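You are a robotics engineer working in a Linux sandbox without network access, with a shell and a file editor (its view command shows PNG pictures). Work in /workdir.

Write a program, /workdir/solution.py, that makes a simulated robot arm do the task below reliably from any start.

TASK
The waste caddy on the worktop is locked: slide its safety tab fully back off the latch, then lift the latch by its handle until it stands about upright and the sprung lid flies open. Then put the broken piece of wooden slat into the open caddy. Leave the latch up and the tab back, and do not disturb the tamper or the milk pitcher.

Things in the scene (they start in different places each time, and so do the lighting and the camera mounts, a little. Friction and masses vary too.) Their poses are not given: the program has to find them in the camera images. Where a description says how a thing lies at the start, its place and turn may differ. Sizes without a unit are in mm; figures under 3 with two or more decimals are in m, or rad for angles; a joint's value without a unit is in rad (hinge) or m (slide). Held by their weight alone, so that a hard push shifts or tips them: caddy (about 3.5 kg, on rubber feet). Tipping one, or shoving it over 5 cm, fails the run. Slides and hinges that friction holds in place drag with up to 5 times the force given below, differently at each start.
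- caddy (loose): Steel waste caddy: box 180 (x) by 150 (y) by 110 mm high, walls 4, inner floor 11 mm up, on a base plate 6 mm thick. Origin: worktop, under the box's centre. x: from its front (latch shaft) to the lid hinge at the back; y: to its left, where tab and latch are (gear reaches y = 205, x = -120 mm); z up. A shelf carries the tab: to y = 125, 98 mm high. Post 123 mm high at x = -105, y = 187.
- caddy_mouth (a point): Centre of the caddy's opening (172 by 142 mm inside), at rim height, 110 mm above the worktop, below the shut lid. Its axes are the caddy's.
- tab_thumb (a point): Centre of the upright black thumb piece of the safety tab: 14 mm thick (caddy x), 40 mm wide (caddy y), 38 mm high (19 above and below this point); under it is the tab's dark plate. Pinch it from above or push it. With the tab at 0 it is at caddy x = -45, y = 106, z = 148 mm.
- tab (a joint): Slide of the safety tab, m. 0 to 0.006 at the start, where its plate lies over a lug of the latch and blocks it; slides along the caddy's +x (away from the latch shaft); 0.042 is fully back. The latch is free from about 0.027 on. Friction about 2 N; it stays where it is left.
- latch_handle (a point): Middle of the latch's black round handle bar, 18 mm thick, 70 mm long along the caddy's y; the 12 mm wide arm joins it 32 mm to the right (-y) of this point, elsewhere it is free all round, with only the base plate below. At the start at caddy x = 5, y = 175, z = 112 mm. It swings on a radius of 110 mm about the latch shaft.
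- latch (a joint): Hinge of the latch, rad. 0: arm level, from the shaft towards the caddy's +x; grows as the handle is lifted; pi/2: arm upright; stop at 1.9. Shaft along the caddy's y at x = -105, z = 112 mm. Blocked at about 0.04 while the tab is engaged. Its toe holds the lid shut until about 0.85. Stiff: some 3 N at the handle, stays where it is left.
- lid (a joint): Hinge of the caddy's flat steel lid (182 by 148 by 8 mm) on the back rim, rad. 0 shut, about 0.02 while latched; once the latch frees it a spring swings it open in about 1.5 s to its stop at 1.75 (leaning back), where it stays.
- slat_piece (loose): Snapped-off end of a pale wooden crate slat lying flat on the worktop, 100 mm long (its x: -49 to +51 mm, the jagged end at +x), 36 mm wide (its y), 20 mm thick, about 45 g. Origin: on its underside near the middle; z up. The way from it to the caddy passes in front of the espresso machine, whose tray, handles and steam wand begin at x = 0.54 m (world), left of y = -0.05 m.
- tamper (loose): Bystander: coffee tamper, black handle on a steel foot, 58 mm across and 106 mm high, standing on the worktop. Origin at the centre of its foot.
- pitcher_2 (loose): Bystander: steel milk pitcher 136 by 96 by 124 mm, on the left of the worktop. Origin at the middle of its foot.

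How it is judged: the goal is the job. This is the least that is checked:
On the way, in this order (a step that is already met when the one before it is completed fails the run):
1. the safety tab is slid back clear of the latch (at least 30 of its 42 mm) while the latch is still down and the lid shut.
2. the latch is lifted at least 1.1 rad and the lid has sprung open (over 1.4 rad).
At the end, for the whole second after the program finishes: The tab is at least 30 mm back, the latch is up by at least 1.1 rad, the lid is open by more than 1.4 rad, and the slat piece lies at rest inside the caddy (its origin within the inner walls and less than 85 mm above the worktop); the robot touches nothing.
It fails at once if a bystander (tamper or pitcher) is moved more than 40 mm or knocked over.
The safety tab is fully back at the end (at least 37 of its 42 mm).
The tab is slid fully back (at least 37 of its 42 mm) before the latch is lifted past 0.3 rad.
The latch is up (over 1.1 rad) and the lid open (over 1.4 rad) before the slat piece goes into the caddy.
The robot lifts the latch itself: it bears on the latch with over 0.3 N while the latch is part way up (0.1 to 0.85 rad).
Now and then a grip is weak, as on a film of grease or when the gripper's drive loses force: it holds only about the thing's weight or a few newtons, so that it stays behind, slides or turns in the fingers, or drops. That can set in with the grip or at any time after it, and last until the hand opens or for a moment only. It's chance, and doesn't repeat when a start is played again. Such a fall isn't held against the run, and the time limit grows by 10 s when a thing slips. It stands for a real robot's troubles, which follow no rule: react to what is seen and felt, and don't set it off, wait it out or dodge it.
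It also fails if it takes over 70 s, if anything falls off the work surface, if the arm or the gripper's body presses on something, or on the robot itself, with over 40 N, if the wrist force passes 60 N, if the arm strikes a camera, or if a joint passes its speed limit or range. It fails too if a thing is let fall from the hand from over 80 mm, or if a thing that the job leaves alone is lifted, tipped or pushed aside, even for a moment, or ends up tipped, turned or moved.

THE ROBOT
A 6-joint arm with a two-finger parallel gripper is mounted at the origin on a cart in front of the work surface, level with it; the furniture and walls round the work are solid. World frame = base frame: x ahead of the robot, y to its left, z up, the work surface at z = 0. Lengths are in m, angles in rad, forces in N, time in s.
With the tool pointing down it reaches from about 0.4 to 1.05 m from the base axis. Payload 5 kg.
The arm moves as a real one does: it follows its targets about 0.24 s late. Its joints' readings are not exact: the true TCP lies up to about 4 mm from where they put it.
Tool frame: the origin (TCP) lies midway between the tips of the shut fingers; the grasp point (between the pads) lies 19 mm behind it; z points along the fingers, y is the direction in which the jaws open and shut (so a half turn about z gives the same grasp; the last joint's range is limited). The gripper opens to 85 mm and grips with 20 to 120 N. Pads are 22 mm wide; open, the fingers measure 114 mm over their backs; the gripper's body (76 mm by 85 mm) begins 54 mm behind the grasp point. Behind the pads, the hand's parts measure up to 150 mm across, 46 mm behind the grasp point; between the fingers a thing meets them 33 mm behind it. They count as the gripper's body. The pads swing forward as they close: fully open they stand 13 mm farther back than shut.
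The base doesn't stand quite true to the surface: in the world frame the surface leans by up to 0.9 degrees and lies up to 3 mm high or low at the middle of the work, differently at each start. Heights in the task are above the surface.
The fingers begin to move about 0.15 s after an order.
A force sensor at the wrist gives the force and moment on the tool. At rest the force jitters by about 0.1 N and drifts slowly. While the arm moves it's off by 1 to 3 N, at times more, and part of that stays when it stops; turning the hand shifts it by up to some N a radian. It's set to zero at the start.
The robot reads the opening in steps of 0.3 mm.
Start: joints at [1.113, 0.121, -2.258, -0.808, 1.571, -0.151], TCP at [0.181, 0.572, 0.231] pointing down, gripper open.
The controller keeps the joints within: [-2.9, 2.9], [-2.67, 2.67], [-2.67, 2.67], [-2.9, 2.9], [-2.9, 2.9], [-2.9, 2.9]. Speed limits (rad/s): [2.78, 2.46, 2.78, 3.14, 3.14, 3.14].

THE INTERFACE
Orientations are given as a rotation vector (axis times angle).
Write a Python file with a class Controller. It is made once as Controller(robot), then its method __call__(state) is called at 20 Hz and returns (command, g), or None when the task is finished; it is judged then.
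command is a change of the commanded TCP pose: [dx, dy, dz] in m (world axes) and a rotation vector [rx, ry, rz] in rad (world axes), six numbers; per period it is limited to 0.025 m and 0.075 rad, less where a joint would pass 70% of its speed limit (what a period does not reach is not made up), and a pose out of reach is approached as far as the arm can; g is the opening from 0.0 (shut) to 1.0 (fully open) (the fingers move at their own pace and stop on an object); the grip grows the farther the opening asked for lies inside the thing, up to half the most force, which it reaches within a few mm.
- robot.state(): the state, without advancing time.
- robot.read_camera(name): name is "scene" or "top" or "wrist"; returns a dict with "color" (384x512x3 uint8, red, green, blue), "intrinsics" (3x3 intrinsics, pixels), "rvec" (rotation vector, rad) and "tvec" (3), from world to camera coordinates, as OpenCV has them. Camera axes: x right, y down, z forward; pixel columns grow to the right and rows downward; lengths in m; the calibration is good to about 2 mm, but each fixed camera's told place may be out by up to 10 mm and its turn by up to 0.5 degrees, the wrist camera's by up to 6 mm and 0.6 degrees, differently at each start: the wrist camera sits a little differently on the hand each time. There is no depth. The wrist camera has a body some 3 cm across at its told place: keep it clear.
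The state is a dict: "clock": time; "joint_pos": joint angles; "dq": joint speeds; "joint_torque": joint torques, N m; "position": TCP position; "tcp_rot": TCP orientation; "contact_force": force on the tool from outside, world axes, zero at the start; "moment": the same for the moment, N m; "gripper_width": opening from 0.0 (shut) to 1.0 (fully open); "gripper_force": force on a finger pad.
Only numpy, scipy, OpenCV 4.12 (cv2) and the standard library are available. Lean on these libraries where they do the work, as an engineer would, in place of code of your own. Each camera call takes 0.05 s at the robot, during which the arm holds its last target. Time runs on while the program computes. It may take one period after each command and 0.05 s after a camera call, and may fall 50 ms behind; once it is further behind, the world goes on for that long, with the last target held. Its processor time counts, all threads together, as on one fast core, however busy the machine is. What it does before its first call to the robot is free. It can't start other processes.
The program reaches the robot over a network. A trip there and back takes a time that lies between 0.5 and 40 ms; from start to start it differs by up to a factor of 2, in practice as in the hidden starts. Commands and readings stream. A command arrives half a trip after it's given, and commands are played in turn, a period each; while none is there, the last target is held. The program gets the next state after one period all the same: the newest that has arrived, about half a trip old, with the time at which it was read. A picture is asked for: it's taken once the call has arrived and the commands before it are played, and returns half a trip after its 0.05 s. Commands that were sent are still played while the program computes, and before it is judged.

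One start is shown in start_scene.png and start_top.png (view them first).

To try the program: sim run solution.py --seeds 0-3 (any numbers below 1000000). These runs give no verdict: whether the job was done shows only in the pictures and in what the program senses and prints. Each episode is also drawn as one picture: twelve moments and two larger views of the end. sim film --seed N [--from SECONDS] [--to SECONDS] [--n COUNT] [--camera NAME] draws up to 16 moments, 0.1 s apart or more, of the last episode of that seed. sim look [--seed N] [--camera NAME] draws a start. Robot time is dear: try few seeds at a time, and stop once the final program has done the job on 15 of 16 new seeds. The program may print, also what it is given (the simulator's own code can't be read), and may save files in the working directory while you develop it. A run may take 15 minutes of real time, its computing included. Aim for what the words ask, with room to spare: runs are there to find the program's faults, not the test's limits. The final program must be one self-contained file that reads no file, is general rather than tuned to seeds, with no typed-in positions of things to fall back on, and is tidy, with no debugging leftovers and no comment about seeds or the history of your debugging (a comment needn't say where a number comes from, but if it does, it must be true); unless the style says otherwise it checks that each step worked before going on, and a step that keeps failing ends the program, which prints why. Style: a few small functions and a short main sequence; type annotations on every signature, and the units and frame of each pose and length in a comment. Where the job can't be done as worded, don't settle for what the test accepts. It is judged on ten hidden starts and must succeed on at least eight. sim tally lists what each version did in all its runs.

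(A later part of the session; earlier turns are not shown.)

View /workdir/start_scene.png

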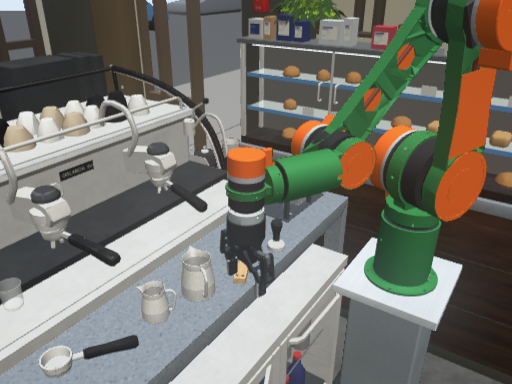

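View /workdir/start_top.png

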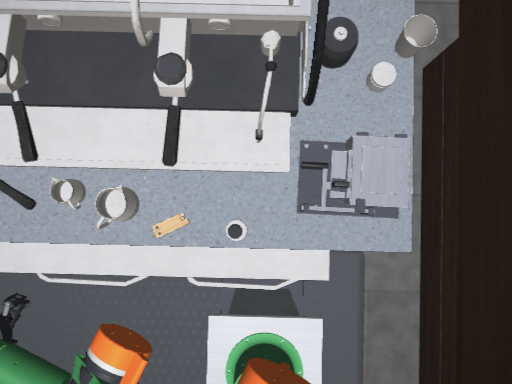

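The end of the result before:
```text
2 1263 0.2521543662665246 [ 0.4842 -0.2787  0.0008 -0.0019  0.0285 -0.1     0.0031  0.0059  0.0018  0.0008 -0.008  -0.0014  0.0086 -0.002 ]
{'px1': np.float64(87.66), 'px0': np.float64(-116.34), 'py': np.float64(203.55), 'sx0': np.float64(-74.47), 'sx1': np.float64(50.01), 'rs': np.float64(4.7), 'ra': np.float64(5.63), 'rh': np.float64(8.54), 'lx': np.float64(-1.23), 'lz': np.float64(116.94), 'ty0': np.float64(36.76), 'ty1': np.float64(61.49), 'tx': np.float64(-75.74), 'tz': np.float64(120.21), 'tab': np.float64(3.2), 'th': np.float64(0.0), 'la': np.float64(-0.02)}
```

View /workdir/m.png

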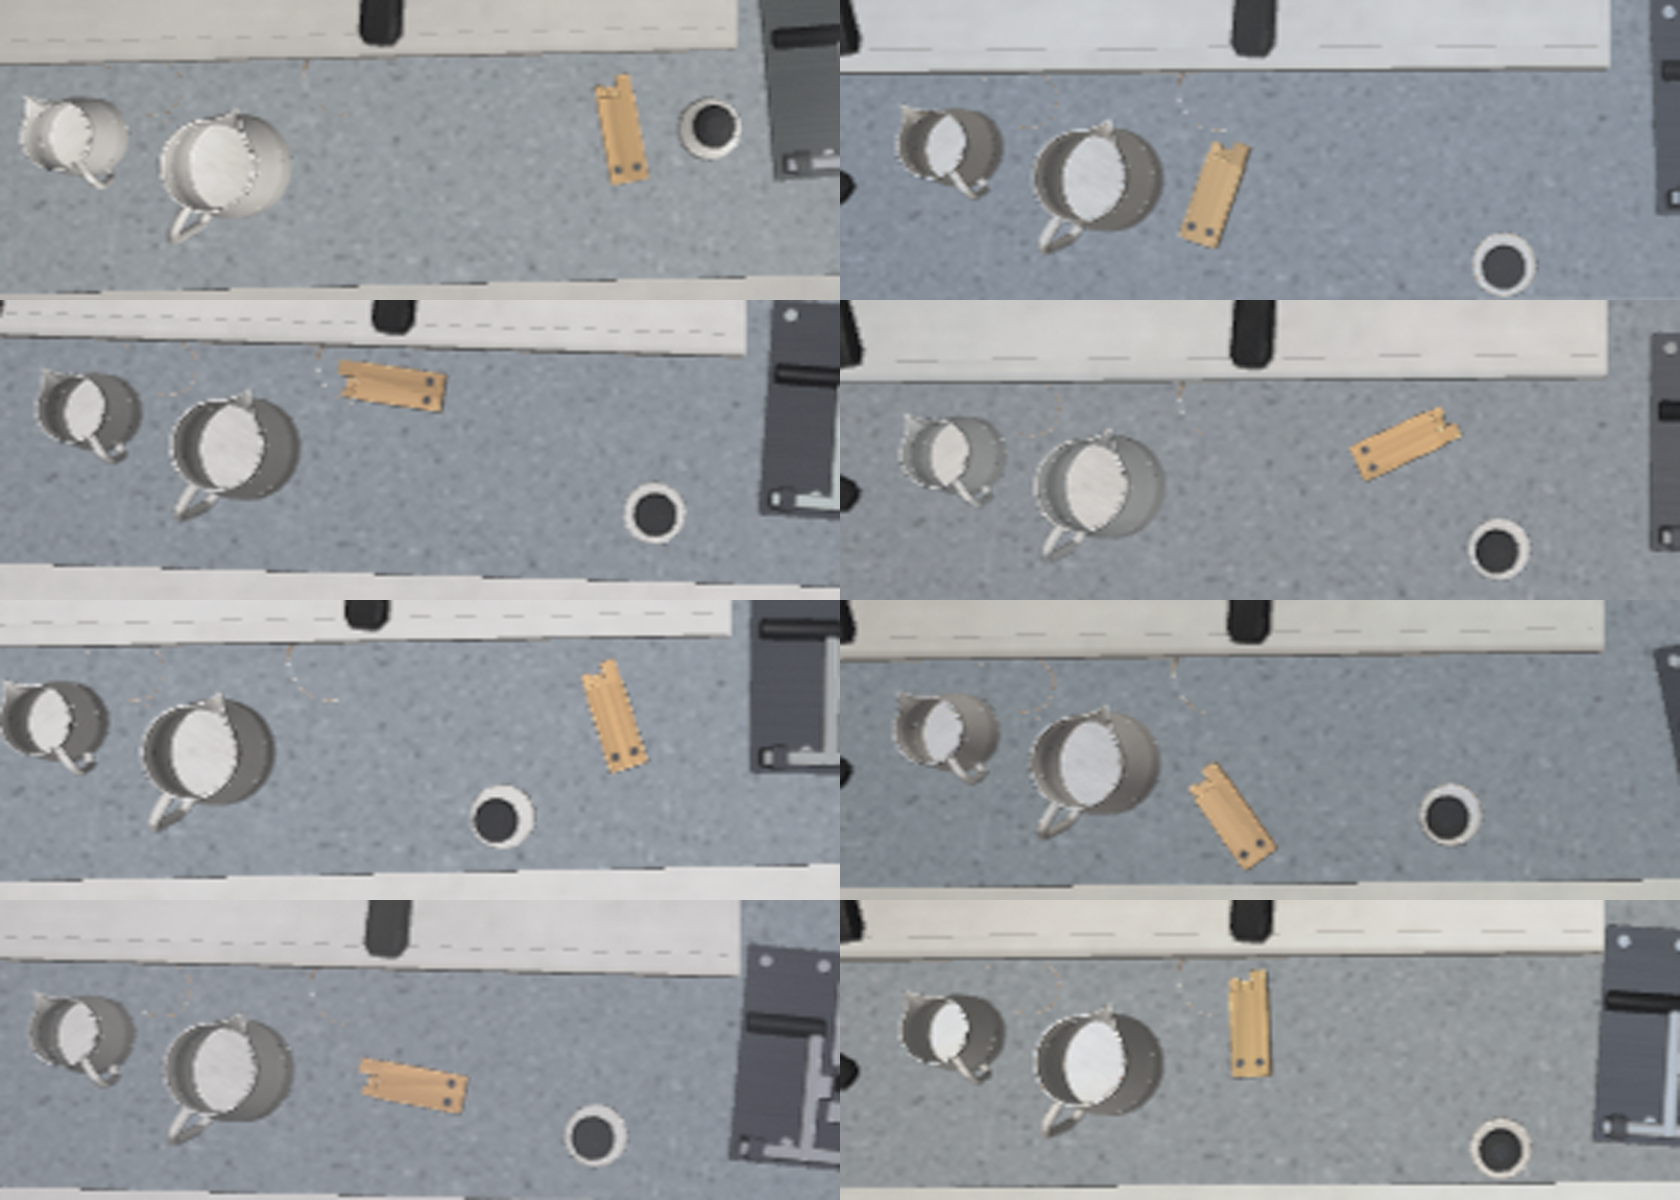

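```bash
cd /workdir; cat > solution.py <<'E'
"""Unlock the waste caddy, lift its latch and put the broken slat into it.

Lengths are in m, angles in rad, forces in N and times in s, unless a comment says mm.
A Pose maps its own frame into the world (robot base) frame; a hand pose is that of the TCP.
"""
from __future__ import annotations

from dataclasses import dataclass
from itertools import product
from typing import Any, Callable, Generator, Sequence

import cv2
import numpy as np
from numpy.typing import ArrayLike
from scipy.ndimage import map_coordinates, uniform_filter1d
from scipy.optimize import least_squares
from scipy.spatial.transform import RigidTransform as Pose
from scipy.spatial.transform import Rotation, Slerp

Array = np.ndarray
Command = tuple[Array, float]
Steps = Generator[Command, None, Any]  # yields one command per control period

MM = 1e-3
PERIOD = 0.05
X, Y, Z = np.eye(3)
ATTEMPTS = 4

# Arm: shoulder height, link lengths, sideways offset, wrist link, wrist to TCP.
SHOULDER, UPPER_ARM, FOREARM, OFFSET, WRIST_LINK, TOOL = 0.3491, 0.4156, 0.4133, 0.0903, 0.2575, 0.2315
MIN_SPAN = 0.208  # shoulder to wrist link, with the elbow just short of its limit
JOINT_SPEEDS = 0.55 * np.array([2.78, 2.46, 2.78, 3.14, 3.14, 3.14])  # rad/s
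FULL_OPENING = 0.085
GRASP_DEPTH = 0.019  # grasp point behind the TCP

# World frame.
WORK_AREA = ((0.33, 0.66), (-0.45, 0.55))  # x and y ranges searched for things
MACHINE_CORNER = (0.54, -0.05)  # the espresso machine lies beyond this x and left of this y
TRAVEL_HEIGHT = 0.29

# Caddy frame.
SHAFT = np.array([-0.105, 0.175, 0.112])  # latch shaft, level with the middle of the handle
LATCH_RADIUS = 0.110
THUMB_EDGE = np.array([-0.052, 0.106, 0.167])  # top front edge of the thumb piece, tab at 0
TAB_TRAVEL = 0.042
CADDY_FLOOR = 0.011

SLAT_THICKNESS = 0.020
SLAT_OPENING = 0.050  # jaw opening round the slat


class StepFailed(Exception):
    """A step of the job could not be done."""


# ---------------------------------------------------------------- geometry

def upright(position: ArrayLike, yaw: ArrayLike = 0.0) -> Pose:
    """Frame(s) at position with z up and x turned by yaw."""
    return Pose.from_components(position, Rotation.from_rotvec(np.multiply.outer(yaw, Z)))


def hand(position: ArrayLike, yaw: ArrayLike, lean: ArrayLike = 0.0) -> Pose:
    """Hand pointing down, its camera towards yaw, its wrist leant towards the frame's +x."""
    turn = Rotation.from_rotvec(np.multiply.outer(lean, Y)) * upright(np.zeros(3), yaw).rotation
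    return Pose.from_components(position, turn * Rotation.from_rotvec(np.pi * X))


def shifted(pose: Pose, shift: ArrayLike) -> Pose:
    """The pose moved by shift (world axes)."""
    return Pose.from_translation(shift) * pose


def at_height(pose: Pose, height: float) -> Pose:
    """The pose moved straight up or down to a world height."""
    return shifted(pose, (height - pose.translation[2]) * Z)


def unit(vectors: Array) -> Array:
    return vectors / np.linalg.norm(vectors, axis=-1, keepdims=True)


def wrist_link(poses: Pose) -> tuple[Array, Array, Array]:
    """Inner and outer end of the wrist link and the elbow's axis (world) for hand poses."""
    pointing = poses.rotation.apply(Z)
    outer = poses.translation - TOOL * pointing
    base = np.arctan2(outer[..., 1], outer[..., 0]) - np.arcsin(OFFSET / np.hypot(outer[..., 0], outer[..., 1]))
    axis = np.stack([-np.sin(base), np.cos(base), 0 * base], axis=-1)
    return outer - WRIST_LINK * unit(np.cross(pointing, axis)), outer, axis


def span(poses: Pose) -> Array:
    """Distance that upper arm and forearm must bridge for hand poses."""
    inner, _, axis = wrist_link(poses)
    return np.linalg.norm(inner - OFFSET * axis - SHOULDER * Z, axis=-1)


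def joint_angles(poses: Pose) -> Array:
    """Inverse kinematics (N x 6) for hand poses, elbow up."""
    inner, outer, axis = wrist_link(poses)
    ahead, link, reach = np.cross(axis, Z), unit(outer - inner), span(poses)
    camera, pointing = poses.rotation.apply(X), poses.rotation.apply(Z)
    elbow = -np.arccos((reach**2 - UPPER_ARM**2 - FOREARM**2) / (2 * UPPER_ARM * FOREARM))
    shoulder = (np.arctan2(np.vecdot(inner, ahead), inner[:, 2] - SHOULDER)
                + np.arctan2(FOREARM * np.sin(elbow), UPPER_ARM + FOREARM * np.cos(elbow)))
    return np.column_stack([
        np.arctan2(ahead[:, 1], ahead[:, 0]), shoulder, elbow,
        np.arctan2(np.vecdot(link, ahead), link[:, 2]) - shoulder + elbow,
        np.arccos(np.vecdot(pointing, axis)),
        np.arctan2(np.vecdot(np.cross(link, camera), pointing), np.vecdot(link, camera))])


def within_reach(poses: Pose) -> Pose:
    """Hand poses, leant away from the base as far as the folded elbow needs."""
    for _ in range(12):
        lean = np.maximum(MIN_SPAN - span(poses), 0)[..., None] / 0.3 * wrist_link(poses)[2]
        poses = Pose.from_components(poses.translation, Rotation.from_rotvec(lean) * poses.rotation)
    return poses


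def least_lean(caddy: Pose, points: Array) -> float:
    """Smallest lean about the caddy's y with which the TCP reaches all points (caddy frame)."""
    for lean in np.arange(0.0, 0.7, 0.02):
        if span(caddy * hand(points, -np.pi / 2, lean)).min() > MIN_SPAN + 0.008:
            return lean
    raise StepFailed("the caddy is too close to the robot's base")


# ---------------------------------------------------------------- edge models (mm, each thing's own frame)

def edge(start: ArrayLike, end: ArrayLike, contrast: int, radius: float = 0.0,
         half_size: ArrayLike = (0, 0, 0), count: int = 8) -> Array:
    """Samples of a straight edge, as rows: point, direction, half size, radius, contrast.

    contrast is +1 if the picture is brighter right of the edge, -1 if darker, 0 if either.
    With a radius or half size, the edge is the right outline of a round or square bar.
    """
    shape = np.r_[np.subtract(end, start), half_size, radius] * MM
    return np.array([[*point, *shape, contrast] for point in np.linspace(start, end, count) * MM])


def bar(start: ArrayLike, end: ArrayLike, contrast: int, radius: float = 0.0,
        half_size: ArrayLike = (0, 0, 0)) -> Array:
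    """Both outlines of a bar that is darker (+1) or brighter (-1) than its background."""
    return np.vstack([edge(start, end, contrast, radius, half_size), edge(end, start, contrast, radius, half_size)])


def ring(radius: float, height: float, contrast: int) -> Array:
    """A level circle that is darker (+1) or brighter (-1) inside."""
    turns = Rotation.from_rotvec(np.outer(np.linspace(0, 2 * np.pi, 24, endpoint=False), Z))
    return np.vstack([edge(point, point + along, contrast, count=1)
                      for point, along in zip(turns.apply([radius, 0, height]), turns.apply(Y))])


def tab_edges(slide: float) -> Array:
    """The thumb piece with the tab at slide (m)."""
    x = -45 + slide / MM
    return bar((x, 90, 148), (x, 122, 148), 1, half_size=(7, 0, 19))


def latch_edges(angle: float) -> Array:
    """The latch's bright arm and black handle at an angle."""
    shaft, out = np.array([-105, 0, 112]), np.array([np.cos(angle), 0, np.sin(angle)])
    return np.vstack([bar(shaft + 15 * out + 143 * Y, shaft + 95 * out + 143 * Y, -1, 6),
                      bar(shaft + 110 * out + 153 * Y, shaft + 110 * out + 180 * Y, 1, 9),
                      bar(shaft + 110 * out + 183 * Y, shaft + 110 * out + 207 * Y, 1, 9)])


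CADDY_FRAME_EDGES = np.vstack([
    edge((85, 110, 6), (85, 200, 6), 1), edge((80, 204, 6), (20, 204, 6), 1),  # base plate
    edge((-10, 204, 6), (-90, 204, 6), 1), edge((-120, 170, 6), (-120, 60, 6), 1),
    edge((50, 98, 98), (50, 123, 98), -1), edge((47, 125, 98), (17, 125, 98), -1),  # shelf
    edge((-75, 123, 98), (-75, 98, 98), -1),
    bar((-105, 70, 112), (-105, 132, 112), -1, 5), bar((-105, 153, 112), (-105, 175, 112), -1, 5)])  # shaft
SHUT_CADDY_EDGES = np.vstack([
    CADDY_FRAME_EDGES, latch_edges(0.0),
    edge((-92, 10, 120), (-92, -70, 120), -1), edge((-88, -74, 120), (86, -74, 118), -1),  # lid
    edge((90, -68, 118), (90, -42, 118), -1), edge((90, -35, 118), (90, 35, 118), -1),
    edge((90, 42, 118), (90, 68, 118), -1),
    edge((-76, 39, 124), (-76, 60, 124), 1), edge((-78, 62, 124), (-94, 62, 124), 1),  # toe
    edge((-94, 37, 124), (-78, 37, 124), 1)])
OPEN_LID_EDGES = edge((93, 74, 135), (120, 74, 285), 0, count=24)
TAMPER_EDGES = np.vstack([ring(29, 12, -1), ring(19, 92, 1)])
PITCHER_EDGES = np.vstack([ring(48, 12, 0), ring(39, 124, 0)])


# ---------------------------------------------------------------- seeing

class View:
    """A picture and the world pose of the camera that took it."""

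    def __init__(self, picture: dict[str, Array], mount: Pose = Pose.identity()) -> None:
        """mount is the true camera's pose in the frame of the told one."""
        self.color = picture["color"]
        self.intrinsics = np.asarray(picture["intrinsics"])
        self.told = Pose.from_components(picture["tvec"], Rotation.from_rotvec(picture["rvec"])).inv()
        self.camera = self.told * mount
        self.shade = np.sqrt(cv2.cvtColor(self.color, cv2.COLOR_RGB2GRAY).astype(np.float32))

    def project(self, points: Array) -> Array:
        """Pixels of world points (... x 3)."""
        matrix = self.intrinsics @ self.camera.inv().as_matrix()[:3]
        pixels = points @ matrix[:, :3].T + matrix[:, 3]
        return pixels[..., :2] / pixels[..., 2:]

    def rays(self, pixels: Array) -> Array:
        """World directions through pixels (N x 2)."""
        return unit(self.camera.rotation.apply(np.insert(pixels, 2, 1, axis=1) @ np.linalg.inv(self.intrinsics).T))

    def on_plane(self, pixels: Array, height: float) -> Array:
        """World points where the rays through pixels (N x 2) meet a level plane."""
        eye, rays = self.camera.translation, self.rays(pixels)
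        return eye + rays * (height - eye[2]) / rays[:, 2:]

    def outline(self, edges: Array, pose: Pose) -> tuple[Array, Array]:
        """World points of a thing's edges, and their rightward normals in the picture."""
        points, along, half_size, radius = edges[:, :3], edges[:, 3:6], edges[:, 6:9], edges[:, 9]
        right = unit(np.cross(along, pose.inv().apply(self.camera.translation) - points))
        points = points + right * (radius + np.vecdot(np.abs(right), half_size))[:, None]
        step = self.project(pose.apply(points + MM * unit(along))) - self.project(pose.apply(points))
        return pose.apply(points), unit(step) @ np.array([[0, 1], [-1, 0]])

    def gradient(self, blur: float) -> Array:
        """Change of shade per pixel along u and v (H x W x 2)."""
        return np.dstack(np.gradient(cv2.GaussianBlur(self.shade, (0, 0), blur))[::-1])


def match(view: View, gradient: Array, edges: Array, pose: Pose, shifts: Array = np.zeros((1, 3))) -> Array:
    """How well (up to 1) a thing's edges fit the picture at pose, for each world shift (N x 3)."""
    points, normals = view.outline(edges, pose)
    pixels = view.project(points + shifts[:, None]).astype(np.float32)
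    seen = cv2.remap(gradient, pixels, None, cv2.INTER_LINEAR)
    across = seen[..., 0] * normals[:, 0] + seen[..., 1] * normals[:, 1]
    along = seen[..., 0] * normals[:, 1] - seen[..., 1] * normals[:, 0]
    strength = np.where(edges[:, 10] == 0, np.abs(across), across * edges[:, 10]) - np.abs(along)
    return np.tanh(np.maximum(strength, 0) / 0.6).mean(axis=1)


def search(view: View, edges: Array, centre: ArrayLike, extent: ArrayLike, step: float,
           yaws: Sequence[float] = (0.0,)) -> tuple[Pose, float]:
    """Best-fitting upright pose within +-extent (x, y) of a world centre, and its match."""
    shifts = np.array(list(product(*(np.arange(-half, half + step / 2, step) for half in extent), [0.0])))
    gradient = view.gradient(1.2)
    scores = np.array([match(view, gradient, edges, upright(centre, yaw), shifts) for yaw in yaws])
    turn, shift = np.unravel_index(scores.argmax(), scores.shape)
    return upright(centre + shifts[shift], yaws[turn]), scores.max()


def search_near(view: View, edges: Array, pose: Pose, extent: float, step: float) -> tuple[Pose, float]:
    """Like search, within +-extent and a few degrees of a pose."""
    yaws = pose.rotation.as_rotvec()[2] + np.radians(np.arange(-3, 4))
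    return search(view, edges, pose.translation, (extent, extent), step, yaws)


def find_on_worktop(top: View, name: str, edges: Array, yaws: Sequence[float] = (0.0,)) -> Pose:
    """Pose of a thing anywhere in the work area, from the top camera."""
    centre, extent = np.append(np.mean(WORK_AREA, axis=1), 0.0), np.ptp(WORK_AREA, axis=1) / 2
    pose, _ = search(top, edges[::1 + len(edges) // 100], centre, extent, 6 * MM, yaws)
    pose, score = search(top, edges, pose.translation, (8 * MM, 8 * MM), MM, [pose.rotation.as_rotvec()[2]])
    if score < 0.2:
        raise StepFailed(f"the top camera does not show the {name}")
    return pose


def snap_edges(view: View, edges: Array, pose: Pose, window: float) -> tuple[Array, Array]:
    """Nearest clear edge pixels within window pixels of the model's, and normals (zero if none)."""
    points, normals = view.outline(edges, pose)
    offsets = np.arange(-window, window + 0.1, 0.2)
    probes = view.project(points)[:, None] + offsets[:, None] * normals[:, None]
    shade = map_coordinates(cv2.GaussianBlur(view.shade, (0, 0), 0.7), probes.T[::-1], cval=np.nan).T
    slope = np.nan_to_num(np.gradient(shade, offsets, axis=1) * edges[:, 10:])
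    best = slope.argmax(axis=1)
    clear = (slope.max(axis=1) > 0.3) & (np.abs(offsets[best]) < window - 0.1)
    return probes[np.arange(len(edges)), best], normals * clear[:, None]


def fit_caddy(views: list[View], edges: Array, caddy: Pose, mount: Pose, spread: Array) -> tuple[Pose, Pose]:
    """Refine the caddy's pose and the wrist camera's mount on the edges in wrist views.

    spread holds the expected errors: the caddy's place and turn, then the mount's.
    """
    def apply(x: Array) -> tuple[Pose, Pose]:
        change = [Pose.from_components(part[:3], Rotation.from_rotvec(part[3:])) for part in (x * spread).reshape(2, 6)]
        for view in views:
            view.camera = view.told * mount * change[1]
        return caddy * change[0], mount * change[1]

    def residuals(x: Array) -> Array:
        pose, _ = apply(x)
        misses = [np.vecdot(view.project(view.outline(edges, pose)[0]) - pixels, normals)
                  for view, (pixels, normals) in zip(views, snapped)]
        return np.concatenate([*(np.arcsinh(miss / softness) for miss in misses), 2 * x])

    x = np.zeros(12)
    poses = [search_near(view, edges, caddy, min(spread[0] * 1.5, 0.03), 2.5 * MM)[0] for view in views]
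    for window, softness in ((7, 1.5), (4, 0.7), (2.5, 0.4)):  # pixels
        snapped = [snap_edges(view, edges, pose, window) for view, pose in zip(views, poses)]
        x = least_squares(residuals, x, method="lm", max_nfev=80, ftol=1e-3).x
        poses = [apply(x)[0]] * len(views)
    if min(match(view, view.gradient(1.0), edges, poses[0])[0] for view in views) < 0.35:
        raise StepFailed("the caddy's edges do not fit the wrist camera's pictures")
    return apply(x)


def read_joint(view: View, caddy: Pose, edges_at: Callable[[float], Array], values: Array) -> float:
    """The joint value, out of values, whose edges fit the picture best."""
    gradient = view.gradient(1.2)
    return values[np.argmax([match(view, gradient, edges_at(value), caddy)[0] for value in values])]


def slat_pixels(view: View) -> Array | None:
    """Pixels (N x 2) of the largest wood-coloured patch over the work area, if any."""
    wood = cv2.inRange(cv2.cvtColor(view.color, cv2.COLOR_RGB2HSV), (9, 60, 70), (27, 200, 255))
    wood = cv2.morphologyEx(wood, cv2.MORPH_OPEN, np.ones((3, 3), np.uint8))
    _, labels, stats, centres = cv2.connectedComponentsWithStats(wood)
    places = view.on_plane(centres[1:], 0.0)[:, :2]
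    low, high = np.transpose(WORK_AREA)
    areas = stats[1:, cv2.CC_STAT_AREA] * np.all((places > low) & (places < high), axis=1)
    if not np.any(areas > 60):
        return None
    return np.argwhere(labels == 1 + areas.argmax())[:, ::-1].astype(float)


def slat_pose(views: list[View]) -> Pose:
    """Pose of the slat's centre, x along its length, triangulated from wrist views."""
    patches = [slat_pixels(view) for view in views]
    if any(patch is None for patch in patches):
        raise StepFailed("the wrist camera does not show the slat")
    eyes = [view.camera.translation for view in views]
    rays = [unit(view.on_plane(patch, 0.0).mean(axis=0) - eye) for view, patch, eye in zip(views, patches, eyes)]
    across = [np.eye(3) - np.outer(ray, ray) for ray in rays]
    centre = np.linalg.solve(sum(across), sum(plane @ eye for plane, eye in zip(across, eyes)))
    corners = cv2.boxPoints(cv2.minAreaRect(views[-1].on_plane(patches[-1], centre[2])[:, :2].astype(np.float32)))
    length = max(np.diff(corners[:3], axis=0), key=np.linalg.norm)
    return upright(centre, np.arctan2(length[1], length[0]))


# ---------------------------------------------------------------- keeping clear

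@dataclass
class Scene:
    """World poses of the things, and the wrist camera's true pose in its told frame."""
    caddy: Pose
    tamper: Pose
    pitcher: Pose
    mount: Pose


# The open caddy as boxes (low and high corner; mm, caddy frame).
CADDY_BOXES = MM * np.array([
    [(-90, -75, 0), (-86, 75, 110)], [(86, -75, 0), (90, 75, 110)],  # walls
    [(-90, -75, 0), (90, -71, 110)], [(-90, 71, 0), (90, 75, 110)],
    [(86, -74, 110), (112, 74, 190)], [(100, -74, 190), (132, 74, 295)],  # lid
    [(-78, 75, 0), (52, 92, 120)], [(-75, 75, 0), (50, 125, 98)], [(-20, 86, 98), (14, 128, 167)],  # shelf, tab
    [(-120, 10, 100), (-95, 200, 145)], [(-115, 177, 0), (-95, 197, 123)],  # shaft with toe, post
    [(-115, 137, 112), (-92, 149, 222)], [(-118, 140, 210), (-90, 210, 232)]])  # latch arm, handle

# The hand, open round the slat, as spheres (x, y, z, radius; mm, tool frame).
HAND_SPHERES = MM * np.array(
    [(x, side * y, z, radius) for side in (-1, 1) for y, z, radius, xs in (
        (29, -10, 7, (-5, 5)), (31, -28, 9, (-4, 4)), (45, -54, 12, (-6, 6)),
        (52, -75, 12, (-6, 6)), (56, -95, 13, (-6, 6))) for x in xs]
    + [(0, 0, z, 44) for z in range(-105, -270, -30)] + [(78, 0, -144, 24)])


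def clearance(poses: Pose, scene: Scene, load: Array) -> Array:
    """Least gap to the scene, per hand pose, of hand, wrist link and load (spheres, tool frame)."""
    spheres = np.vstack([HAND_SPHERES, load])
    inner, outer, _ = wrist_link(poses)
    points = np.concatenate([[poses.apply(centre) for centre in spheres[:, :3]], np.linspace(outer, inner, 8)])
    radii = np.r_[spheres[:, 3], [0.042] * 6, 0.06, 0.075]

    local = scene.caddy.inv().apply(points.reshape(-1, 3)).reshape(points.shape)
    gaps = [np.linalg.norm(local - np.clip(local, low, high), axis=-1) for low, high in CADDY_BOXES]
    gaps.append(np.linalg.norm(np.maximum(MACHINE_CORNER - points[..., :2], 0), axis=-1))
    for thing, radius, height in ((scene.tamper, 0.029, 0.025), (scene.tamper, 0.020, 0.106),
                                  (scene.pitcher, 0.048, 0.124)):
        beside = np.linalg.norm(points[..., :2] - thing.translation[:2], axis=-1) - radius
        gaps.append(np.hypot(np.maximum(beside, 0), np.maximum(points[..., 2] - height, 0)))
    return (np.min(gaps, axis=0) - radii[:, None]).min(axis=0)


def choose(poses: Pose, costs: Array, scene: Scene, load: Array = np.empty((0, 4))) -> tuple[Pose, float]:
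    """Of hand poses reached from straight above, the best trade of gap and cost, and its gap."""
    gaps = np.min([clearance(within_reach(shifted(poses, rise * Z)), scene, load)
                   for rise in (0.0, 0.03, 0.06, 0.09, 0.13, 0.18)], axis=0)
    gaps[np.abs(joint_angles(within_reach(poses))[:, 5]) > 2.75] = -1.0
    best = np.argmax(np.minimum(gaps, 0.016) - costs)
    return poses[int(best)], gaps[best]


def tilted(frames: Pose, pitch: Array, roll: Array) -> Pose:
    """Frames turned about their own y by pitch, then about their own x by roll."""
    return frames * Pose.from_rotation(Rotation.from_euler("YX", np.column_stack([pitch, roll])))


def plan_grasp(slat: Pose, scene: Scene) -> tuple[Pose, float]:
    """Hand pose with the jaws across the slat and the fingertips just above its underside, and its gap."""
    yaw, slide, pitch, roll = np.array(list(product(
        (0, np.pi), MM * np.arange(-24, 25, 12), np.arange(-2, 3) * 0.2, (-0.15, 0, 0.15)))).T
    height = 4 * MM - SLAT_THICKNESS / 2 + 0.011 * np.abs(pitch) + 0.02 * np.abs(roll)
    poses = tilted(slat * hand(np.column_stack([slide, 0 * slide, height]), yaw), pitch, roll)
    turn = np.abs(joint_angles(poses)[:, 5] - 1.5)
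    return choose(poses, 0.2 * np.abs(slide) + 0.012 * np.abs(pitch) + 0.05 * np.abs(roll) + 0.001 * turn, scene)


def plan_placing(held: Pose, scene: Scene) -> tuple[Pose, float]:
    """Hand pose that lays the slat (held: its pose in the tool frame) on the caddy's floor, and its gap."""
    x, y, yaw, pitch, roll = np.array(list(product(
        MM * np.arange(-20, 21, 10), MM * np.arange(-20, 21, 10), np.arange(8) * np.pi / 4,
        (-0.2, 0, 0.2), (-0.15, 0, 0.15)))).T
    height = CADDY_FLOOR + SLAT_THICKNESS / 2 + 0.05 * np.abs(pitch) + 0.02 * np.abs(roll)
    poses = tilted(scene.caddy * upright(np.column_stack([x, y, height]), yaw), pitch, roll) * held.inv()
    corners = held.apply(MM * np.array(list(product((-44, 44), (-10, 10), [0]))))
    return choose(poses, 0.02 * np.abs(pitch) + 0.02 * np.abs(roll) + 0.02 * np.hypot(x, y), scene,
                  np.insert(corners, 3, 0.011, axis=1))


# ---------------------------------------------------------------- moving

class Arm:
    """Keeps the commanded hand pose and opening, and turns motions into commands."""

    def __init__(self, robot: Any) -> None:
        self.robot = robot
        self.state = robot.state()
        self.target = self.pose
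        self.opening = FULL_OPENING
        self.bias = np.zeros(3)

    @property
    def pose(self) -> Pose:
        return Pose.from_components(self.state["position"], Rotation.from_rotvec(self.state["tcp_rot"]))

    @property
    def force(self) -> Array:
        """Force on the hand (world axes) since the last tare."""
        return self.state["contact_force"] - self.bias

    @property
    def width(self) -> float:
        return self.state["gripper_width"] * FULL_OPENING

    def step(self, target: Pose) -> Steps:
        turn = (target.rotation * self.target.rotation.inv()).as_rotvec()
        command = np.r_[target.translation - self.target.translation, turn]
        self.target = target
        yield command, self.opening / FULL_OPENING

    def wait(self, duration: float) -> Steps:
        for _ in range(round(duration / PERIOD)):
            yield from self.step(self.target)

    def settle(self) -> Steps:
        """Come to rest in free space, and tare the force sensor."""
        yield from self.wait(0.35)
        for _ in range(20):
            if np.abs(self.state["dq"]).max() < 0.015:
                break
            yield from self.wait(PERIOD)
        self.bias = self.state["contact_force"].copy()

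    def move(self, goal: Pose, speed: float = 0.4, until: Callable[[], bool] = lambda: False) -> Steps:
        """Move in a straight line, turning the way the last joint allows. True if until stopped it."""
        start, goal = self.target, within_reach(goal)
        spin = np.diff(joint_angles(Pose.concatenate([start, goal]))[:, 5])[0]
        tilt = Slerp([0, 1], Rotation.concatenate([start.rotation, goal.rotation * Rotation.from_rotvec(-spin * Z)]))

        def path(shares: Array) -> Pose:
            places = start.translation + np.outer(shares, goal.translation - start.translation)
            return within_reach(Pose.from_components(places, tilt(shares) * Rotation.from_rotvec(np.outer(shares, spin * Z))))

        shares = np.linspace(0, 1, 41)
        knots = path(shares)
        times = np.r_[0, np.cumsum(np.max([
            np.linalg.norm(np.diff(knots.translation, axis=0), axis=1) / speed,
            (knots.rotation[1:] * knots.rotation[:-1].inv()).magnitude() / 1.4,
            np.max(np.abs(np.diff(joint_angles(knots), axis=0)) / JOINT_SPEEDS, axis=1)], axis=0) + 1e-6)]
        ticks = np.arange(-2, times[-1] / PERIOD + 4) * PERIOD
        for target in path(np.clip(uniform_filter1d(np.interp(ticks, times, shares), 7, mode="nearest"), 0, 1)):
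            if until():
                return True
            yield from self.step(target)
        return False

    def look(self, pose: Pose, mount: Pose) -> Steps:
        """The wrist camera's View from a hand pose."""
        yield from self.move(pose)
        yield from self.settle()
        return View(self.robot.read_camera("wrist"), mount)


# ---------------------------------------------------------------- the job

def survey(arm: Arm) -> Steps:
    """Find the things from above, then measure caddy and camera mount from two opposite sides."""
    top = View(arm.robot.read_camera("top"))
    caddy = find_on_worktop(top, "caddy", SHUT_CADDY_EDGES, np.radians(np.arange(-32, 33, 4)))
    tamper, pitcher = find_on_worktop(top, "tamper", TAMPER_EDGES), find_on_worktop(top, "pitcher", PITCHER_EDGES)
    yield from arm.move(at_height(arm.target, TRAVEL_HEIGHT))
    views = []
    for y, yaw in ((0.10, np.pi / 2), (0.07, -np.pi / 2)):  # caddy frame
        views.append((yield from arm.look(caddy * hand((-0.01, y, TRAVEL_HEIGHT), yaw), Pose.identity())))
    spread = np.array([0.02, 0.02, 0.005, 0.008, 0.008, 0.05, *[0.004] * 3, *[0.006] * 3])
    fitted, mount = fit_caddy(views, SHUT_CADDY_EDGES, caddy, Pose.identity(), spread)
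    error = (fitted.translation - caddy.translation) * (1, 1, 0)
    return Scene(fitted, shifted(tamper, error), shifted(pitcher, error), mount)


def inspect(arm: Arm, scene: Scene) -> Steps:
    """Look at the caddy and update its pose. Returns the tab's slide, the latch's angle, and if the lid is open."""
    yield from arm.move(at_height(arm.target, max(0.25, arm.target.translation[2] + 0.04)))
    view = yield from arm.look(scene.caddy * hand((-0.02, 0.14, 0.31), -np.pi / 2), scene.mount)
    spread = np.array([0.005, 0.005, 0.0005, 0.001, 0.001, 0.02, *[1e-6] * 6])
    scene.caddy, _ = fit_caddy([view], CADDY_FRAME_EDGES, scene.caddy, scene.mount, spread)
    tab = read_joint(view, scene.caddy, tab_edges, MM * np.arange(0, 45, 0.5))
    latch = read_joint(view, scene.caddy, latch_edges, np.arange(0, 1.9, 0.015))
    lid = match(view, view.gradient(1.5), OPEN_LID_EDGES, scene.caddy, np.outer(np.arange(-4, 5), MM * Y)).max()
    return tab, latch, lid > 0.3


def push_tab(arm: Arm, caddy: Pose) -> Steps:
    """Straddle the thumb piece and push it to its stop with the inside of the near pad."""
    back = caddy.rotation.apply(X)
    lean = least_lean(caddy, THUMB_EDGE + np.array([(0.005, 0, -0.025), (0.005, 0, 0.05)]))
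    arm.opening = 0.045
    pad = Pose.from_translation((0, arm.opening / 2, -0.020))  # the pushing spot, tool frame

    def touching(slide: float) -> Pose:
        return caddy * hand(THUMB_EDGE + slide * X, -np.pi / 2, lean) * pad.inv()

    yield from arm.move(shifted(touching(-0.008), 0.04 * Z))
    yield from arm.move(touching(-0.008), 0.15)
    yield from arm.settle()
    if (yield from arm.move(touching(TAB_TRAVEL - 0.005), 0.035, until=lambda: -arm.force @ back > 17)):
        print("the tab jammed on its way")
    else:
        drag = -arm.force @ back
        yield from arm.move(touching(TAB_TRAVEL + 0.007), 0.006, until=lambda: -arm.force @ back > drag + 3.5)
    yield from arm.move(shifted(arm.pose, -0.006 * back), 0.1)


def lift_latch(arm: Arm, caddy: Pose, start: float) -> Steps:
    """Pinch the handle lightly, so that it can turn between the pads, and swing it upright."""
    def radial(angles: ArrayLike) -> Array:
        return np.multiply.outer(np.cos(angles), X) + np.multiply.outer(np.sin(angles), Z)

    ticks = np.arange(-4, (np.pi / 2 - start) / 0.02 + 10)
    angles = uniform_filter1d(np.clip(start + 0.02 * ticks, start, np.pi / 2), 9, mode="nearest")
    lean = least_lean(caddy, SHAFT + LATCH_RADIUS * radial(angles) - (0.008, 0, GRASP_DEPTH))
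    arc = caddy * hand(SHAFT + LATCH_RADIUS * radial(angles), -np.pi / 2, lean) * Pose.from_translation(GRASP_DEPTH * Z)
    jaws = arc[0].rotation.apply(Y)

    arm.opening = 0.045
    yield from arm.move(arc[0] * Pose.from_translation(-0.05 * Z))
    yield from arm.move(arc[0], 0.15)
    arm.opening = 0.026
    yield from arm.settle()
    give = np.zeros(3)  # world shift by which the hand has yielded to the handle
    for _ in range(40):
        if arm.state["gripper_force"] > 15 or arm.width < 0.012:
            break
        arm.opening = max(arm.opening - 0.5 * MM, 0.0)
        give += 0.03 * MM * (arm.force @ jaws) * jaws
        yield from arm.step(shifted(arc[0], give))
    for pose, outward in zip(arc, caddy.rotation.apply(radial(angles))):
        if arm.state["gripper_force"] < 1 or np.linalg.norm(arm.force) > 28:
            print("the handle slipped or the latch jammed")
            break
        give += 0.03 * MM * (arm.force @ outward) * outward
        yield from arm.step(shifted(pose, give))
    yield from arm.wait(0.2)
    arm.opening = 0.045
    yield from arm.wait(0.5)
    yield from arm.move(arm.target * Pose.from_translation(-0.04 * Z))


def unlock(arm: Arm, scene: Scene) -> Steps:
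    for _ in range(ATTEMPTS):
        yield from push_tab(arm, scene.caddy)
        tab, _, _ = yield from inspect(arm, scene)
        print(f"tab at {tab / MM:.1f} mm")
        if tab > TAB_TRAVEL - 0.0025:
            return
    raise StepFailed("the tab does not go fully back")


def open_lid(arm: Arm, scene: Scene) -> Steps:
    latch = 0.0
    for _ in range(ATTEMPTS):
        yield from lift_latch(arm, scene.caddy, latch)
        tab, latch, lid_open = yield from inspect(arm, scene)
        print(f"tab at {tab / MM:.1f} mm, latch at {latch:.2f} rad, lid open: {lid_open}")
        if latch > 1.35:
            return
    raise StepFailed("the latch does not come upright")


def locate_slat(arm: Arm, scene: Scene) -> Steps:
    """The slat's world pose: roughly from the top camera, then from two wrist views."""
    top = View(arm.robot.read_camera("top"))
    patch = slat_pixels(top)
    if patch is None:
        raise StepFailed("the top camera does not show the slat")
    x, y, _ = top.on_plane(patch, SLAT_THICKNESS / 2).mean(axis=0)
    views = []
    for ahead in (-0.06, 0.06):
        views.append((yield from arm.look(hand((np.clip(x, 0.42, 0.46), y + ahead, 0.26), -np.pi / 2), scene.mount)))
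    return slat_pose(views)


def stow_slat(arm: Arm, scene: Scene) -> Steps:
    slat = yield from locate_slat(arm, scene)
    grasp, gap = plan_grasp(slat, scene)
    print("slat", slat.translation, slat.rotation.as_rotvec(), "gap", gap)
    if gap < 0.004:
        raise StepFailed("no room")
    arm.opening = SLAT_OPENING
    yield from arm.move(at_height(grasp, 0.22))
    yield from arm.move(shifted(grasp, 0.03 * Z), 0.25)
    yield from arm.settle()
    yield from arm.move(grasp, 0.05, until=lambda: arm.force[2] > 6)
    yield from arm.wait(0.3)
    arm.opening = 0.0
    yield from arm.wait(0.7)
    held = arm.pose.inv() * slat
    yield from arm.move(at_height(grasp, TRAVEL_HEIGHT), 0.25)
    place, gap = plan_placing(held, scene)
    print("place", (scene.caddy.inv() * place).translation, (scene.caddy.inv() * place).rotation.as_euler("ZYX"), gap)
    yield from arm.move(at_height(place, TRAVEL_HEIGHT))
    yield from arm.move(shifted(place, 0.13 * Z), 0.25)
    yield from arm.settle()
    yield from arm.move(shifted(place, 0.012 * Z), 0.1, until=lambda: arm.force[2] > 6)
    yield from arm.move(shifted(place, -0.012 * Z), 0.015, until=lambda: arm.force[2] > 3)
    yield from arm.move(arm.pose, 0.1)
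    arm.opening = SLAT_OPENING
    yield from arm.wait(0.6)
    yield from arm.move(at_height(place, 0.25), 0.25)
    view = yield from arm.look(scene.caddy * hand((0.0, 0.04, TRAVEL_HEIGHT), -np.pi / 2), scene.mount)


def job(arm: Arm) -> Steps:
    scene = yield from survey(arm)
    yield from unlock(arm, scene)
    yield from open_lid(arm, scene)
    yield from stow_slat(arm, scene)


class Controller:
    def __init__(self, robot: Any) -> None:
        self.arm = Arm(robot)
        self.steps = job(self.arm)

    def __call__(self, state: dict[str, Any]) -> Command | None:
        self.arm.state = state
        try:
            return next(self.steps, None)
        except StepFailed as failure:
            print(f"stopped: {failure}")
            return None
E
cat > off1.py <<'E'
import pickle,time,cv2,numpy as np
from solution import *
np.set_printoptions(precision=4,suppress=True,linewidth=150)
log,im=pickle.load(open('d/p1.pkl','rb'))
P=Pose.from_components([s['position'] for s,c in log],Rotation.from_rotvec([s['tcp_rot'] for s,c in log]))
print('ik',np.abs(joint_angles(P)-[s['joint_pos'] for s,c in log]).max(0))
out=[]
for k in range(48):
    pic=dict(im[0]['top']);pic['color']=cv2.imread(f'tops/{k}.png')[...,::-1].copy();v=View(pic);I=cv2.resize(pic['color'][...,::-1],None,fx=2,fy=2)
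    t=time.process_time();r=[]
    for n,e,y in (('caddy',SHUT_CADDY_EDGES,np.radians(np.arange(-32,33,4))),('tamper',TAMPER_EDGES,(0.,)),('pitcher',PITCHER_EDGES,(0.,))):
        p=find_on_worktop(v,n,e,y);r+=[*p.translation[:2],match(v,v.gradient(1.2),e,p)[0]]
        for u in v.project(v.outline(e,p)[0]):cv2.circle(I,tuple(np.round(u*2+.5).astype(int)),1,(0,0,255),-1)
    s=slat_pixels(v);r+=list(v.on_plane(s,.01).mean(0)[:2])+[len(s)]
    print(k,np.array(r),round(time.process_time()-t,2));out.append(I[240:540,160:900])
cv2.imwrite('m.png',np.vstack([np.hstack([out[j] for j in (20,33,36,12,27,31,21,1,44,40)][i:i+2]) for i in range(0,10,2)]))
t=time.process_time()
V=[View(im[i]['wrist']) for i in (6,3)]
c0=find_on_worktop(View(im[0]['top']),'c',SHUT_CADDY_EDGES,np.radians(np.arange(-32,33,4)));print(c0.translation,c0.rotation.as_rotvec())
t=time.process_time()
c,m=fit_caddy(V,SHUT_CADDY_EDGES,c0,Pose.identity(),np.array([0.02, 0.02, 0.005, 0.008, 0.008, 0.05, *[0.004] * 3, *[0.006] * 3]))
print(c.translation,c.rotation.as_rotvec(),m.translation,m.rotation.as_rotvec(),time.process_time()-t)
s=slat_pose([View(im[i]['wrist'],m) for i in (2,1)]);print(s.translation,s.rotation.as_rotvec())
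sc=Scene(c,upright((.45,0,0)),upright((.45,.4,0)),m)
t=time.process_time();g,gap=plan_grasp(s,sc);print(g.translation,g.rotation.as_euler('ZYX'),gap,time.process_time()-t)
t=time.process_time();g,gap=plan_placing(g.inv()*s,sc);g=c.inv()*g;print(g.translation,g.rotation.as_euler('ZYX'),gap,time.process_time()-t)
E
OMP_NUM_THREADS=1 python3 off1.py
```

View /workdir/m.png

```text
ik [0.     0.0001 0.0001 0.0001 0.3894 0.    ]
0 [  0.487   -0.277    0.6486   0.459    0.005    0.7043   0.462    0.409    0.7279   0.442    0.1217 423.    ] 0.63
1 [  0.575   -0.254    0.6681   0.402    0.083    0.702    0.479    0.434    0.7004   0.5078   0.2967 435.    ] 0.63
2 [  0.565   -0.27     0.7183   0.451    0.043    0.7317   0.468    0.415    0.8059   0.4978   0.1725 410.    ] 0.65
3 [  0.535   -0.31     0.6987   0.396    0.052    0.697    0.472    0.411    0.7304   0.4955   0.1739 411.    ] 0.65
4 [  0.549   -0.277    0.7354   0.389    0.086    0.7584   0.436    0.431    0.7656   0.4498   0.1912 416.    ] 0.66
5 [  0.51    -0.273    0.6712   0.447    0.103    0.7708   0.461    0.416    0.6887   0.4075   0.2199 368.    ] 0.65
6 [  0.538   -0.279    0.6463   0.428    0.081    0.754    0.487    0.423    0.6819   0.4513   0.2905 405.    ] 0.66
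7 [  0.575   -0.245    0.6824   0.416    0.191    0.6973   0.475    0.449    0.7217   0.5096   0.0892 414.    ] 0.66
8 [  0.572   -0.273    0.7327   0.431    0.045    0.7757   0.453    0.426    0.7618   0.4547   0.2219 406.    ] 0.64
9 [  0.565   -0.313    0.6724   0.441    0.089    0.7712   0.478    0.401    0.7021   0.5319   0.2067 406.    ] 0.63
10 [  0.564   -0.26     0.6036   0.433    0.091    0.7088   0.466    0.436    0.58     0.4423   0.2454 409.    ] 0.63
11 [  0.517   -0.296    0.724    0.387    0.035    0.7241   0.45     0.42     0.7767   0.4888   0.1824 434.    ] 0.65
12 [  0.523   -0.255    0.6971   0.419    0.051    0.7889   0.48     0.425    0.695    0.539    0.2959 396.    ] 0.62
13 [  0.586   -0.266    0.7363   0.449    0.043    0.7596   0.479    0.413    0.6586   0.4908   0.1471 402.    ] 0.62
14 [  0.557   -0.296    0.6884   0.402    0.109    0.6646   0.443    0.421    0.7038   0.4362   0.2448 431.    ] 0.62
15 [  0.552   -0.292    0.7358   0.453    0.092    0.7225   0.468    0.416    0.6473   0.491    0.2217 397.    ] 0.64
16 [  0.564   -0.277    0.7591   0.43     0.028    0.791    0.475    0.408    0.7083   0.462    0.1902 397.    ] 0.6
17 [  0.524   -0.285    0.6248   0.397    0.049    0.6905   0.475    0.421    0.7198   0.4641   0.2502 411.    ] 0.61
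18 [  0.5     -0.248    0.6903   0.388    0.045    0.7076   0.466    0.403    0.7403   0.5022   0.2788 405.    ] 0.63
19 [  0.553   -0.257    0.7044   0.412    0.099    0.713    0.461    0.419    0.6902   0.4361   0.2546 392.    ] 0.62
20 [  0.582   -0.255    0.6921   0.498   -0.003    0.6171   0.511   -0.15     0.3499   0.4972   0.082  403.    ] 0.61
21 [  0.481   -0.23     0.5415   0.399    0.106    0.7088   0.459    0.431    0.5986   0.4456   0.2755 383.    ] 0.63
22 [  0.513   -0.307    0.682    0.416    0.058    0.7904   0.456    0.412    0.6954   0.4381   0.1767 390.    ] 0.61
23 [  0.575   -0.251    0.6752   0.407    0.054    0.6817   0.487    0.439    0.7118   0.4884   0.2629 417.    ] 0.61
24 [  0.531   -0.3      0.6797   0.452    0.033    0.7866   0.482    0.41     0.7697   0.5139   0.2368 424.    ] 0.61
25 [  0.529   -0.304    0.6216   0.414    0.095    0.7096   0.483    0.433    0.5718   0.4167   0.2778 393.    ] 0.61
26 [  0.541   -0.296    0.593    0.383    0.071    0.7174   0.461    0.423    0.6967   0.4307   0.2287 413.    ] 0.6
27 [  0.587   -0.261    0.664    0.452    0.086    0.7522   0.49     0.432    0.6396   0.468    0.2272 389.    ] 0.64
28 [  0.554   -0.256    0.7984   0.438    0.06     0.7667   0.462    0.443    0.7286   0.4865   0.2966 435.    ] 0.61
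29 [  0.564   -0.276    0.712    0.374    0.073    0.7115   0.453    0.415    0.7369   0.4804   0.1986 394.    ] 0.62
30 [  0.557   -0.289    0.7348   0.419    0.04     0.7058   0.488    0.411    0.5012   0.5084   0.2644 407.    ] 0.62
31 [  0.571   -0.303    0.663    0.397    0.078    0.756    0.474    0.428    0.7043   0.4247   0.2224 414.    ] 0.63
32 [  0.554   -0.281    0.7291   0.412    0.086    0.7772   0.462    0.431    0.7106   0.4251   0.2689 411.    ] 0.61
33 [  0.503   -0.295    0.6551   0.386    0.048    0.7302   0.445    0.402    0.5105   0.4852   0.1351 408.    ] 0.63
34 [  0.566   -0.262    0.6031   0.417    0.084    0.7115   0.472    0.421    0.6331   0.5024   0.2305 396.    ] 0.62
35 [  0.534   -0.266    0.5046   0.442    0.067    0.7632   0.467    0.427    0.7545   0.4382   0.2499 355.    ] 0.59
36 [  0.542   -0.3      0.6393   0.373    0.043    0.7227   0.452    0.405    0.6649   0.4393   0.31   403.    ] 0.59
37 [  0.507   -0.254    0.599    0.376    0.076    0.7253   0.463    0.415    0.7525   0.5132   0.1932 411.    ] 0.62
38 [  0.526   -0.315    0.6541   0.392    0.017    0.7309   0.455    0.414    0.766    0.4807   0.2724 414.    ] 0.62
39 [  0.514   -0.304    0.7592   0.447    0.024    0.8055   0.477    0.404    0.6701   0.4325   0.1631 402.    ] 0.62
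40 [  0.506   -0.296    0.6244   0.423    0.052    0.7574   0.471    0.405    0.7238   0.4725   0.2254 408.    ] 0.62
41 [  0.567   -0.273    0.7064   0.383    0.094    0.692    0.452    0.422    0.7509   0.4813   0.1601 408.    ] 0.6
42 [  0.522   -0.269    0.6155   0.389    0.074    0.7496   0.461    0.428    0.6416   0.4687   0.1691 404.    ] 0.61
43 [  0.564   -0.318    0.597    0.413    0.114    0.7293   0.469    0.416    0.676    0.441    0.2572 421.    ] 0.6
44 [  0.53    -0.311    0.6957   0.419    0.092    0.7165   0.466    0.407    0.5457   0.4164   0.2947 435.    ] 0.59
45 [  0.515   -0.248    0.6169   0.413    0.064    0.7796   0.45     0.425    0.7339   0.4125   0.1916 422.    ] 0.58
46 [  0.581   -0.33     0.6699   0.416    0.04     0.7792   0.479    0.409    0.7209   0.4294   0.2907 427.    ] 0.62
47 [  0.546   -0.287    0.7387   0.425    0.021    0.7785   0.465    0.41     0.7401   0.4832   0.2837 448.    ] 0.62
[ 0.487 -0.277  0.   ] [ 0.      0.     -0.1396]
[ 0.4856 -0.2788  0.0008] [ 0.0009  0.0129 -0.1016] [-0.0015 -0.0059 -0.0013] [-0.0021  0.0029  0.0017] 0.26370717
[0.4373 0.1163 0.0184] [ 0.      0.     -0.3813]
[0.4373 0.1163 0.0124] [2.7603 0.     3.1416] 0.0351007178102668 0.07294098200000221
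[-0.01   0.     0.015] [-0.7854  0.      3.1416] 0.014159379566434083 0.6377700540000042
```

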